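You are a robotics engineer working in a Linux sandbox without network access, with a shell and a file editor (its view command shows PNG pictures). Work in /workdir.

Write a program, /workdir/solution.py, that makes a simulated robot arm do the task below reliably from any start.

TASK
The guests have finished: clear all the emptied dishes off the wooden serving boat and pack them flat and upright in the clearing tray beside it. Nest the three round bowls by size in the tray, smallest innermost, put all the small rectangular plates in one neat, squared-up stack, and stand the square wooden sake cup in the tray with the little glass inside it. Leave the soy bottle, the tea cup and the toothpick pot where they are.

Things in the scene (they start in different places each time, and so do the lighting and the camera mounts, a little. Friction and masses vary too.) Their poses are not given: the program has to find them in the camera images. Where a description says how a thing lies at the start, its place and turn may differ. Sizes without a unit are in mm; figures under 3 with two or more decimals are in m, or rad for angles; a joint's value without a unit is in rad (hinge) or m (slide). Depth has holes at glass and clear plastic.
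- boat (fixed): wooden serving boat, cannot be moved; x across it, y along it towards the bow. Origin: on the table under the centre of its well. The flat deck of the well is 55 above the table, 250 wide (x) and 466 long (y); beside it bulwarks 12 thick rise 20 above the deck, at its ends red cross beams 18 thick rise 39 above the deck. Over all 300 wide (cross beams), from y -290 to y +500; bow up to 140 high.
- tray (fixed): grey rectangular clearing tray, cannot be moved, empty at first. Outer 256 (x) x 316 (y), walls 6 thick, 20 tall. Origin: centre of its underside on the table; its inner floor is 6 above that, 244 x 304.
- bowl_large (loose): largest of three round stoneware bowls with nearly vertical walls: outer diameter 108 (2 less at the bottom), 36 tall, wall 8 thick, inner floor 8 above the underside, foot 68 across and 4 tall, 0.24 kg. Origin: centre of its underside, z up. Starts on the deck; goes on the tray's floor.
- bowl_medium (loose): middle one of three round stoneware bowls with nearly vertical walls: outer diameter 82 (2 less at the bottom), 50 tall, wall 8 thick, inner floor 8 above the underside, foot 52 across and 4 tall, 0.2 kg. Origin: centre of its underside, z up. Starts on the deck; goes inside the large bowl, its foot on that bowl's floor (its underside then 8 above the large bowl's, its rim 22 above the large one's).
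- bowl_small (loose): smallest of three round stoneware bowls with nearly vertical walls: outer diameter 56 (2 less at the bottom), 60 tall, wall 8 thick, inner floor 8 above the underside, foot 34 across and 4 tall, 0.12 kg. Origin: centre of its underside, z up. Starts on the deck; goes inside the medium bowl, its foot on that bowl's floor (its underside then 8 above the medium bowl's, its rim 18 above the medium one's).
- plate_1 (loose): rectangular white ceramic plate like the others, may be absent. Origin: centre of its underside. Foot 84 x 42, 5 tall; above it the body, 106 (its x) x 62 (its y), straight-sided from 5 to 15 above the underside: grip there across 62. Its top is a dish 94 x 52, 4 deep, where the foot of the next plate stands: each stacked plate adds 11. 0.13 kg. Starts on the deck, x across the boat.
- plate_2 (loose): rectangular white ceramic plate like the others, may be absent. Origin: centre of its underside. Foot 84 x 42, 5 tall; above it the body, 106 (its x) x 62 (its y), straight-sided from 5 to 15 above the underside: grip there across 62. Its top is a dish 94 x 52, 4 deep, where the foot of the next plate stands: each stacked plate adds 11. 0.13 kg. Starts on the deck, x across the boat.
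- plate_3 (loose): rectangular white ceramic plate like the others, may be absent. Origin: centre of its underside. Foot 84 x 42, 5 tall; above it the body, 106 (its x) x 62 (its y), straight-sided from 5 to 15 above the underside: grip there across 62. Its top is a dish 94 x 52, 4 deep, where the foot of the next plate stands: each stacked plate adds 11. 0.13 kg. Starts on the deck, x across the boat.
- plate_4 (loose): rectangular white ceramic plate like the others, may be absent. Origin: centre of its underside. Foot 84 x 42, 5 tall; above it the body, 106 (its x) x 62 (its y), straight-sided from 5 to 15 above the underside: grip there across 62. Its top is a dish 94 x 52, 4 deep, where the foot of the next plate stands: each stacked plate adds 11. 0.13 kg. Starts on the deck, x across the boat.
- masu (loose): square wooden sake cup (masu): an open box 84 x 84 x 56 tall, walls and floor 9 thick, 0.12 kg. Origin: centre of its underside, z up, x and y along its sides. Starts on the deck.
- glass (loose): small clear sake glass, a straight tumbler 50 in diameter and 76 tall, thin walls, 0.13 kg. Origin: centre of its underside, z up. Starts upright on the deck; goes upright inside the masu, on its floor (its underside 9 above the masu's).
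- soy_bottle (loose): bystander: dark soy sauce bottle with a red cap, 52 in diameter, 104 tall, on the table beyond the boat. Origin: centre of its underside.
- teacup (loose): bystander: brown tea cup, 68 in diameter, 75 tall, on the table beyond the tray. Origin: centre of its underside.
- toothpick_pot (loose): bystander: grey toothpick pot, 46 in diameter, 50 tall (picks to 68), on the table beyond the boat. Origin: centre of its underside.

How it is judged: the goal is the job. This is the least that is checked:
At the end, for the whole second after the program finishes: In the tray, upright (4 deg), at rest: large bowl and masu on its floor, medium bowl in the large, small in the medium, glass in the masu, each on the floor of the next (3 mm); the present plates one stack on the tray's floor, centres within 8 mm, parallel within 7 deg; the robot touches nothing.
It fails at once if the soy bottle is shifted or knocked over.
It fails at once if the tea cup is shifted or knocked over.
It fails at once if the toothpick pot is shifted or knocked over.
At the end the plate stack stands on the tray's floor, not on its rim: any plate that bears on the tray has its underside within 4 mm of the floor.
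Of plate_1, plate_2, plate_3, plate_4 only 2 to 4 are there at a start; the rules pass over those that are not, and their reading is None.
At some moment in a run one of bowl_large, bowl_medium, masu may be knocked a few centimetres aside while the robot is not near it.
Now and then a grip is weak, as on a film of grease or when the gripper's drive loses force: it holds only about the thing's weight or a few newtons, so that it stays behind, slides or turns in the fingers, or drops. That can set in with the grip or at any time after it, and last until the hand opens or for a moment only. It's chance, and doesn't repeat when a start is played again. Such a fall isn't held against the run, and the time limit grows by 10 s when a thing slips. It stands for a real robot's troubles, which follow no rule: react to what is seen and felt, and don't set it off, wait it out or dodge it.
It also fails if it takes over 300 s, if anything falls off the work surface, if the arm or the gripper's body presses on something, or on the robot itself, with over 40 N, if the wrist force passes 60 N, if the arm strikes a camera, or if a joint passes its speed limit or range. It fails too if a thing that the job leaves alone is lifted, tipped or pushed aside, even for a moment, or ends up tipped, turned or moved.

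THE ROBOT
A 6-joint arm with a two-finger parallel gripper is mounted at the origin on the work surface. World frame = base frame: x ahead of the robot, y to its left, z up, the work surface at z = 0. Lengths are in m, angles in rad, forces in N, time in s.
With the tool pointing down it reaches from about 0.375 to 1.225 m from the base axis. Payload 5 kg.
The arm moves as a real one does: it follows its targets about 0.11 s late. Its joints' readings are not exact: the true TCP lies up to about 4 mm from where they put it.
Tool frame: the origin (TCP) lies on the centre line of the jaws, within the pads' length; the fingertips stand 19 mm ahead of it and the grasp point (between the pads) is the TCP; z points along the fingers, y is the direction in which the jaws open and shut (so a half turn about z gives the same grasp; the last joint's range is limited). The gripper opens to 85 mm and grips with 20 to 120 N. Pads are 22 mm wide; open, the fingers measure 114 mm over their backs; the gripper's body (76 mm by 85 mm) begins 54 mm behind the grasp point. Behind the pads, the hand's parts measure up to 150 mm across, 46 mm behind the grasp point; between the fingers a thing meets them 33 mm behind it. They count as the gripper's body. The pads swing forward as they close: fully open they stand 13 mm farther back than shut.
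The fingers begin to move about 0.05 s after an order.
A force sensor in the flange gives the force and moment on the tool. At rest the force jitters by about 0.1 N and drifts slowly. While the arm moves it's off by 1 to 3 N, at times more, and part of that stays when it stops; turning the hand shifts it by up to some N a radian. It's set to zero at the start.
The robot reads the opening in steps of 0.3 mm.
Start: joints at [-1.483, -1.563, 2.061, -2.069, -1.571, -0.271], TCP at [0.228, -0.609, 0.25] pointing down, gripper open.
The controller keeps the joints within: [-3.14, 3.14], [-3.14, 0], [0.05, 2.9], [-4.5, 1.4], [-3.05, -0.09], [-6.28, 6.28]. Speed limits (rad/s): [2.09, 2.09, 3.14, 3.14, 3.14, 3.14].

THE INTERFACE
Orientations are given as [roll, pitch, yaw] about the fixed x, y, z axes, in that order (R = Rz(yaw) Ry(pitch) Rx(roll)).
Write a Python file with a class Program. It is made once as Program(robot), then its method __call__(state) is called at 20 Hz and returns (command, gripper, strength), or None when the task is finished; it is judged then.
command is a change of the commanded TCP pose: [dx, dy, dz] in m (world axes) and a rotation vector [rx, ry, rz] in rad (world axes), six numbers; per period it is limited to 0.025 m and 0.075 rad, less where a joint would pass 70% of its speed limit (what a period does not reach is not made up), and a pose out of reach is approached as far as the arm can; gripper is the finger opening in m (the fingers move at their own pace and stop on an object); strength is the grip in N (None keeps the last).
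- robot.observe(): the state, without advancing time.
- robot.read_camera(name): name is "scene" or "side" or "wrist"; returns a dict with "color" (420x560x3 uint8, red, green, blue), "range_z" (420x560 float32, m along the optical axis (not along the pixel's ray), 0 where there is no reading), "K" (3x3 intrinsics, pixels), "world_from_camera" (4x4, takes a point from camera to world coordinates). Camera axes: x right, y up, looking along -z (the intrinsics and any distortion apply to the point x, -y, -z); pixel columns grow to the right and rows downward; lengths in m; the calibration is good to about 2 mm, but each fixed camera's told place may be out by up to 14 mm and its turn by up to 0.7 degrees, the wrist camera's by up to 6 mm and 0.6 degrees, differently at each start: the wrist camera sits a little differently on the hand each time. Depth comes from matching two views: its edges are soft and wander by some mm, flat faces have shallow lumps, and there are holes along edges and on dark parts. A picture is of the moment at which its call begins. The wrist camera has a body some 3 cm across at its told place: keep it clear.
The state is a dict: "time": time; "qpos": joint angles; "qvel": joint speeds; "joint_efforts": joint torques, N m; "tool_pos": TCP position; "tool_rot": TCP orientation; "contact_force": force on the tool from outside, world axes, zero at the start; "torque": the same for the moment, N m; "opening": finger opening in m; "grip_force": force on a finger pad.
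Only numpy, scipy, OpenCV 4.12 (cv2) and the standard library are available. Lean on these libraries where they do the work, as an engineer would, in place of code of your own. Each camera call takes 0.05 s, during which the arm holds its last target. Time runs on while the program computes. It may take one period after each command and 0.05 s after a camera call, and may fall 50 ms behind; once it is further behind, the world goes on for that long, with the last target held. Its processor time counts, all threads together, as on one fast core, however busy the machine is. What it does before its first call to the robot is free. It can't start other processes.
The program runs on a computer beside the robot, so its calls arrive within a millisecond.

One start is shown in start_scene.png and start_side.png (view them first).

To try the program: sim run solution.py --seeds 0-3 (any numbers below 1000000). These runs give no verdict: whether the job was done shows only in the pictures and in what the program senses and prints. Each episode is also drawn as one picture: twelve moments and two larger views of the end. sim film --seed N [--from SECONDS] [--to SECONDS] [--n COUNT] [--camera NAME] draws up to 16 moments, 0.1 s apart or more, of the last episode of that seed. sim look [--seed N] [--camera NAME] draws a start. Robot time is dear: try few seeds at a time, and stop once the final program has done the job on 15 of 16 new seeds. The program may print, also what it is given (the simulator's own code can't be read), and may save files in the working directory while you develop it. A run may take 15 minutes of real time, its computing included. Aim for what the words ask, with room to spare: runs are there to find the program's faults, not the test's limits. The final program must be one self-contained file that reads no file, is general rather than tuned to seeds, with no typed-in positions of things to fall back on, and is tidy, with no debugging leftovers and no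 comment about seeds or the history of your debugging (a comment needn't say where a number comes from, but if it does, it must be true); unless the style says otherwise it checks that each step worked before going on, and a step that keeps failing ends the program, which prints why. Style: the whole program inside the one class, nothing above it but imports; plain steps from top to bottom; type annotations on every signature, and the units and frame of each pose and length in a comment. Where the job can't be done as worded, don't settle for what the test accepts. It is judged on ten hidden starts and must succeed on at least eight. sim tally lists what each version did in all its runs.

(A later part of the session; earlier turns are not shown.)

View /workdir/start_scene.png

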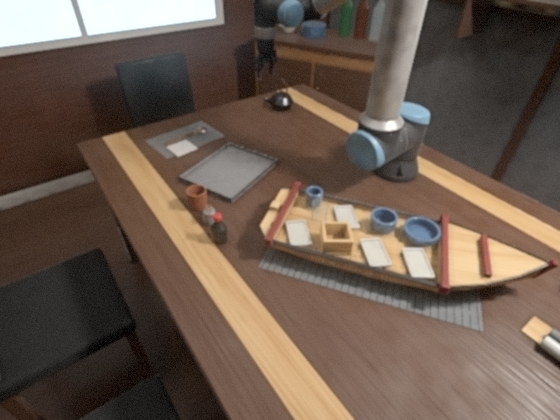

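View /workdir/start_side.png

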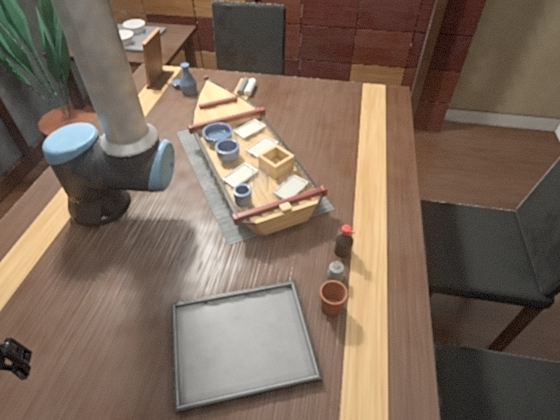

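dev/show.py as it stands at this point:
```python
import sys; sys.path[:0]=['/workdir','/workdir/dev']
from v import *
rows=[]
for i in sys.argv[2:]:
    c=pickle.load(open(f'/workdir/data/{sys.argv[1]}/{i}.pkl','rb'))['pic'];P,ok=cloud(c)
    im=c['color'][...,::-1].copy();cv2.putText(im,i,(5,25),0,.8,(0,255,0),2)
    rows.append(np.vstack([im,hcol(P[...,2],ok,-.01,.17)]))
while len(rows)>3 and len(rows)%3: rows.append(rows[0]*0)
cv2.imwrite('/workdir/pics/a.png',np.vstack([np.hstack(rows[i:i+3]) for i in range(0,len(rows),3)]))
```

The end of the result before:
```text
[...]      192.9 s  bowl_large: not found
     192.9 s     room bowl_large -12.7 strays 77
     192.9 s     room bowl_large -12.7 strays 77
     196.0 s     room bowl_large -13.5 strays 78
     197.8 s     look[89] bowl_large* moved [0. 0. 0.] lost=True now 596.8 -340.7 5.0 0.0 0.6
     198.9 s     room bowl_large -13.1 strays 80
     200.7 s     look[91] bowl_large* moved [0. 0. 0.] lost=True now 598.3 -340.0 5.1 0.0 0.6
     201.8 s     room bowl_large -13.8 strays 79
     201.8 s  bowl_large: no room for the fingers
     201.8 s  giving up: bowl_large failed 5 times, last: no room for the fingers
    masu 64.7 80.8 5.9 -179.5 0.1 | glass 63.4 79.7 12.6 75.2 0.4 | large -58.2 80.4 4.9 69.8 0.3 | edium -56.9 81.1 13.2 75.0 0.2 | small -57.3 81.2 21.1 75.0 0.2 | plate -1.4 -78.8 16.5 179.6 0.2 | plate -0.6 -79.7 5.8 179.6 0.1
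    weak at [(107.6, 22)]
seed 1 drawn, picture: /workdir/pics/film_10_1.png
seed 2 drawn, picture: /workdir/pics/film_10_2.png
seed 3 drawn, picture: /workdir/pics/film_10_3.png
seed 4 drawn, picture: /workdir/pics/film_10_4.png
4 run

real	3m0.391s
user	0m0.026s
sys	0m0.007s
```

```bash
cd /workdir; python3 dev/show.py 2453 13 14 19 21 22 50;python3 - <<'E'
exec(open('dev/lib.py').read())
for run,i in(('2453',50),('3910',43),('3420',57)):
    load(run,i);t=p.named('bowl_large');v=p.capture('wrist');pts=p.unexplained(p.near(v.points,t.pose[:3,3],.1),t)
    T=p.fit(pts,t.kind,t.pose,(.01,.004));print(p.agreement(v,t.kind,t.pose),p.agreement(v,t.kind,T),f(t.pose),f(T))
    t=p.named('bowl_medium');pts=p.unexplained(p.near(v.points,t.pose[:3,3],.1),t)
    T=p.fit(pts,t.kind,t.pose,(.01,.004));print(p.agreement(v,t.kind,t.pose),p.agreement(v,t.kind,T),f(t.pose),f(T))
ims=[]
for i in (13,14,19):
    load('2453',i);t=p.named('glass');v=p.look(None if p.held else t);im=overlay(v,[t])
    for o in p.holes(v): cv2.polylines(im,[((o+.5)*3).astype(np.int32)],True,(255,0,0),1)
    ims.append(crop(im,v,t));print(p.agreement(v,'glass',t.pose))
cv2.imwrite('pics/b.png',np.hstack(ims))
E
```

View /workdir/pics/a.png

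View /workdir/pics/b.png

```text
(np.float64(0.9659090909090909), np.float64(0.1900647948164147)) (np.float64(0.9555555555555556), np.float64(0.19438444924406048)) [ 598.2 -342.2    5.4    5.2    0.5] [ 599.  -343.5    5.2    5.2    0.2]
(np.float64(0.9506172839506173), np.float64(0.32142857142857145)) (np.float64(0.9759036144578314), np.float64(0.32936507936507936)) [ 598.1 -341.5   13.4    5.2    0.7] [ 598.3 -342.2   13.2    5.2    0.3]
(np.float64(1.0), np.float64(0.18025751072961374)) (np.float64(0.9886363636363636), np.float64(0.1888412017167382)) [ 422.1 -314.9    5.7   47.8    0.5] [ 422.2 -315.4    5.8   47.8    0.3]
(np.float64(1.0), np.float64(0.30278884462151395)) (np.float64(1.0), np.float64(0.3147410358565737)) [ 421.8 -314.8   13.7    2.8    0.5] [ 421.8 -314.6   13.8    2.8    0.4]
(np.float64(0.9770114942528736), np.float64(0.1851063829787234)) (np.float64(0.9545454545454546), np.float64(0.18683651804670912)) [ 454.1 -152.     5.5   38.8    0.6] [ 454.4 -152.6    5.5   38.8    0.4]
(np.float64(0.9753086419753086), np.float64(0.324)) (np.float64(0.9879518072289156), np.float64(0.332)) [ 453.6 -151.6   13.5   -6.2    0.5] [ 453.7 -151.9   13.6   -6.2    0.5]
(np.float64(0.6779661016949152), np.float64(1.0))
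(np.float64(0.865819209039548), np.float64(1.0))
(np.float64(0.9477503628447025), np.float64(0.9731638418079096))
```

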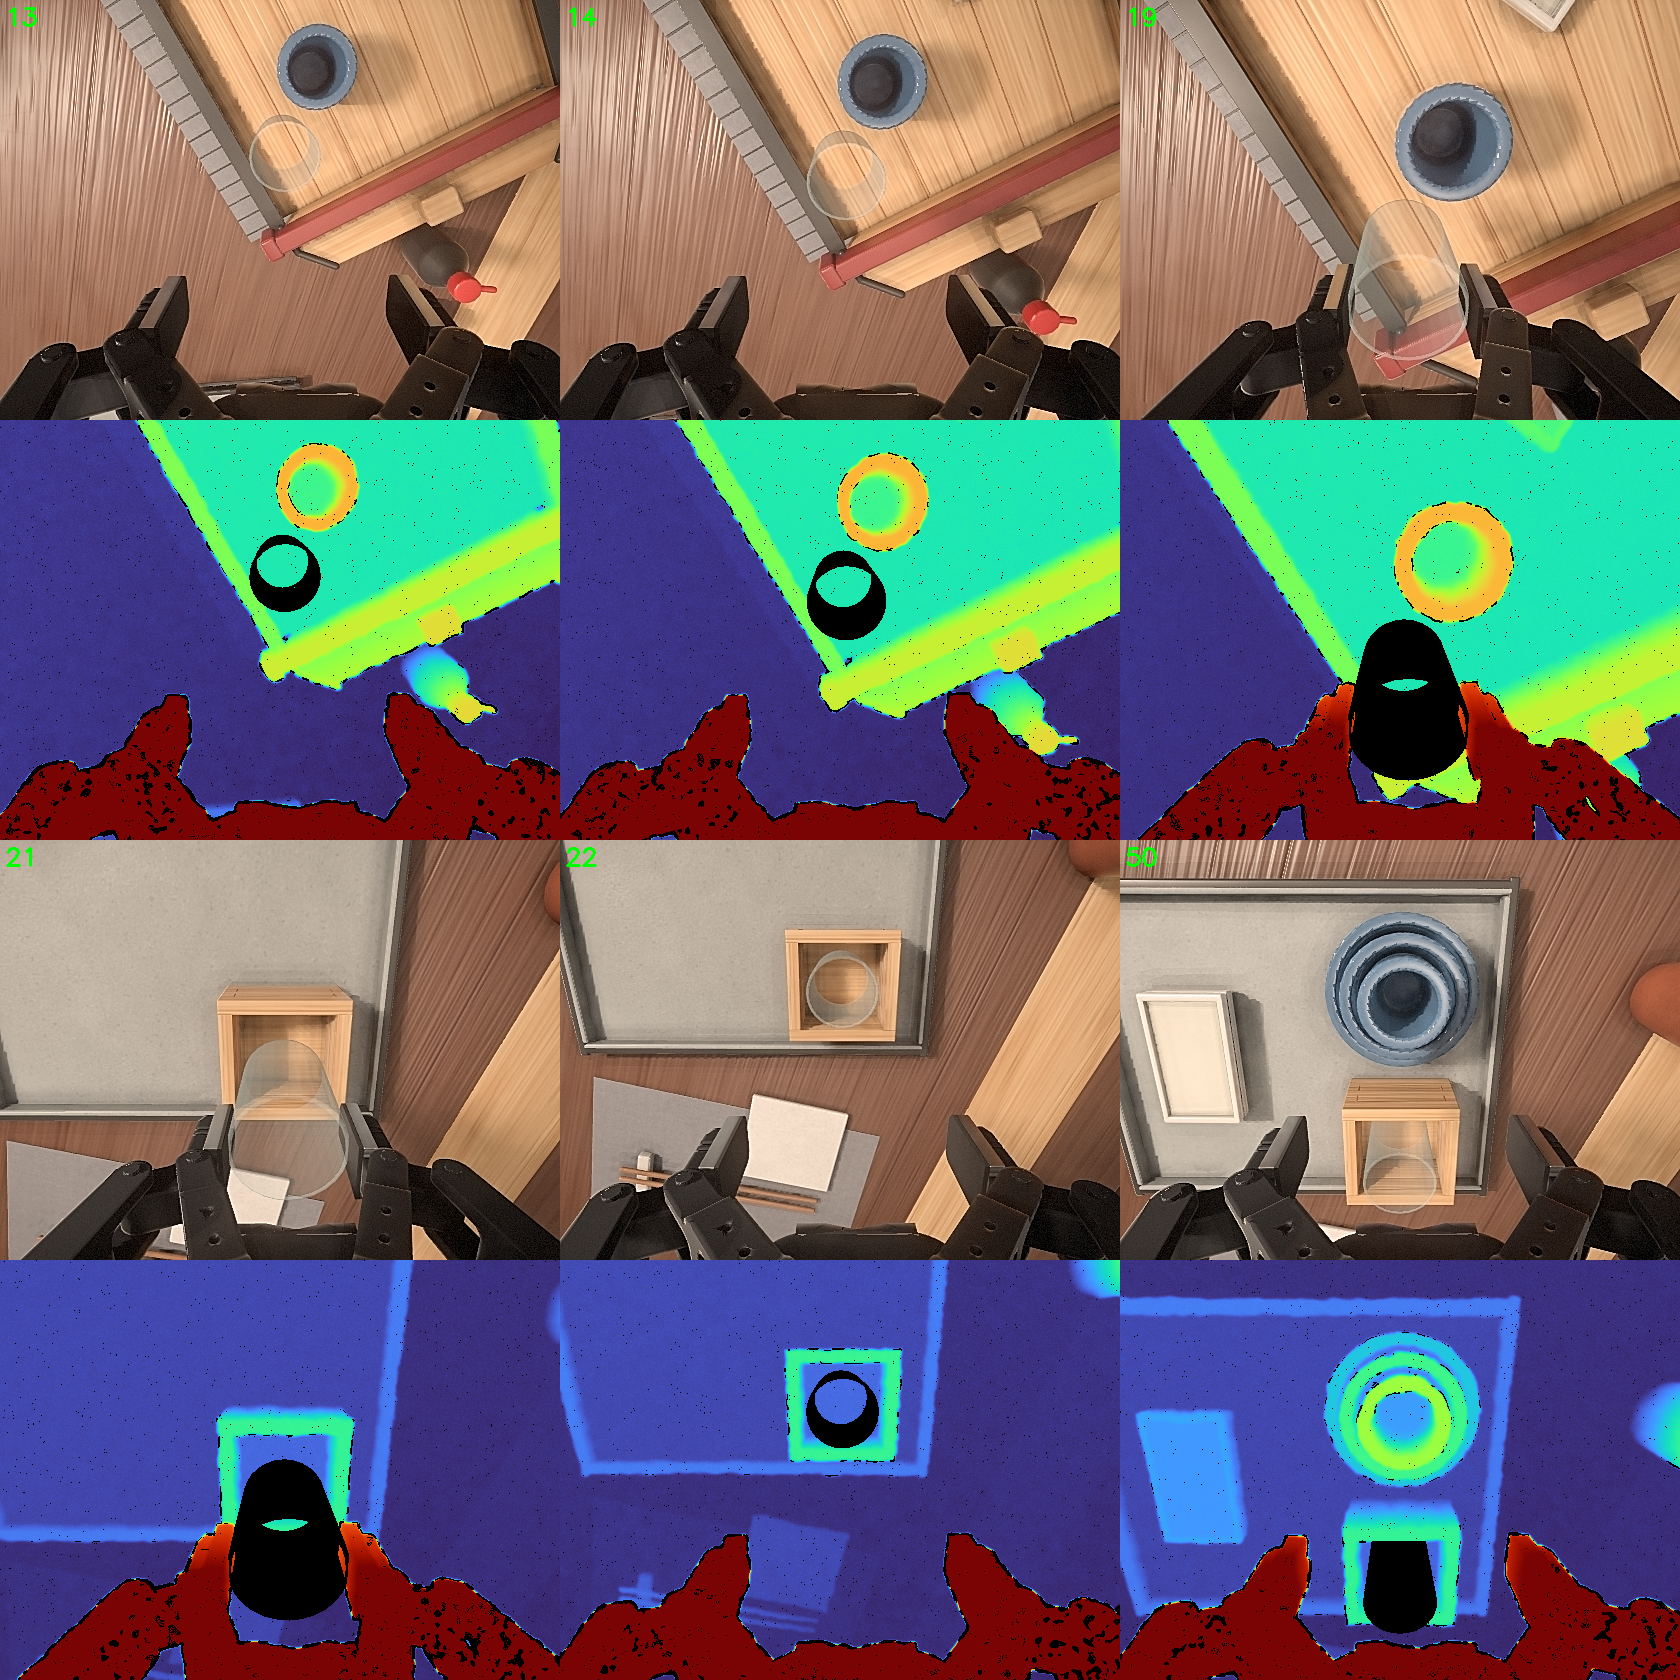

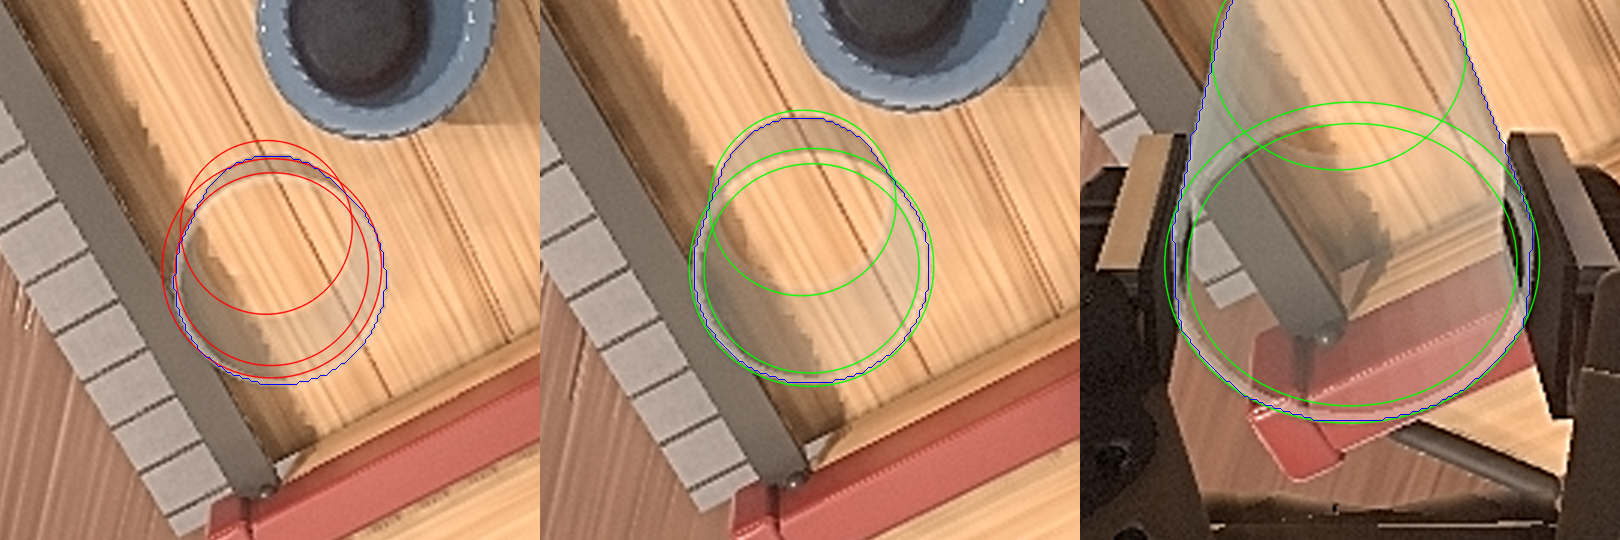

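```bash
cd /workdir; python3 - <<'E'
exec(open('dev/lib.py').read())
from scipy.optimize import least_squares
# glass silhouette radii from logged looks
data=[]
for run,i in(('2453',13),('2453',14),('2453',6),('2453',7),('3420',7),('3420',15),('3910',13),('5737',13),('5737',7),('3910',7)):
    load(run,i);t=p.named('glass');v=p.capture('wrist')
    if t is None: continue
    seen=np.linalg.inv(v.camera)@t.pose;m=p.project(v,p.apply(seen,np.array([[0,0,.04]])))[0]
    H=[h for h in p.holes(v) if cv2.pointPolygonTest(h,tuple(m),False)>0]
    if H: data.append((v,seen,H[0]))
print(len(data))
a=np.linspace(0,2*np.pi,96,endpoint=False)
def res(x):
    rims=np.vstack([np.c_[x[0]*np.cos(a),x[0]*np.sin(a),a*0+x[2]],np.c_[x[1]*np.cos(a),x[1]*np.sin(a),a*0+.076]]);out=[]
    for k,(v,seen,o) in enumerate(data):
        px=p.project(v,p.apply(seen,rims+np.r_[x[3+2*k:5+2*k],0]));hull=px[cv2.convexHull(px.astype(np.float32),returnPoints=False)[:,0]]
        n=(np.roll(hull,-1,0)-hull)[:,::-1]*(1,-1);n/=np.linalg.norm(n,axis=1)[:,None];out.append((o@n.T-(hull*n).sum(1)).max(1)+.5)
    return np.concatenate(out)
s=least_squares(res,np.r_[.024,.025,.004,np.zeros(2*len(data))],loss='cauchy',x_scale=1e-3);print(s.x*1000,res(s.x).std())
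# flange to TCP, assuming UR10e lengths
q=p.state['qpos'];print(q,p.state['tool_pos'])
rho=.6127*np.cos(q[1])+.57155*np.cos(q[1]+q[2])+.11985;z=.1807-.6127*np.sin(q[1])-.57155*np.sin(q[1]+q[2])
print(rho*np.cos(q[0])-.17415*np.sin(q[0]),rho*np.sin(q[0])+.17415*np.cos(q[0]),z-p.state['tool_pos'][2])
E
```

```text
6
[23.891 24.721  8.65   2.428 -1.791  2.474 -1.688  1.996 -0.911  2.287 -0.804  2.788 -0.205  2.64   0.488] 0.8965531886353204
[ 0.214 -1.958  2.311 -1.924 -1.571 -0.567] [0.378 0.26  0.28 ]
0.37820135852984943 0.2602963933965634 0.27016090196569154
```

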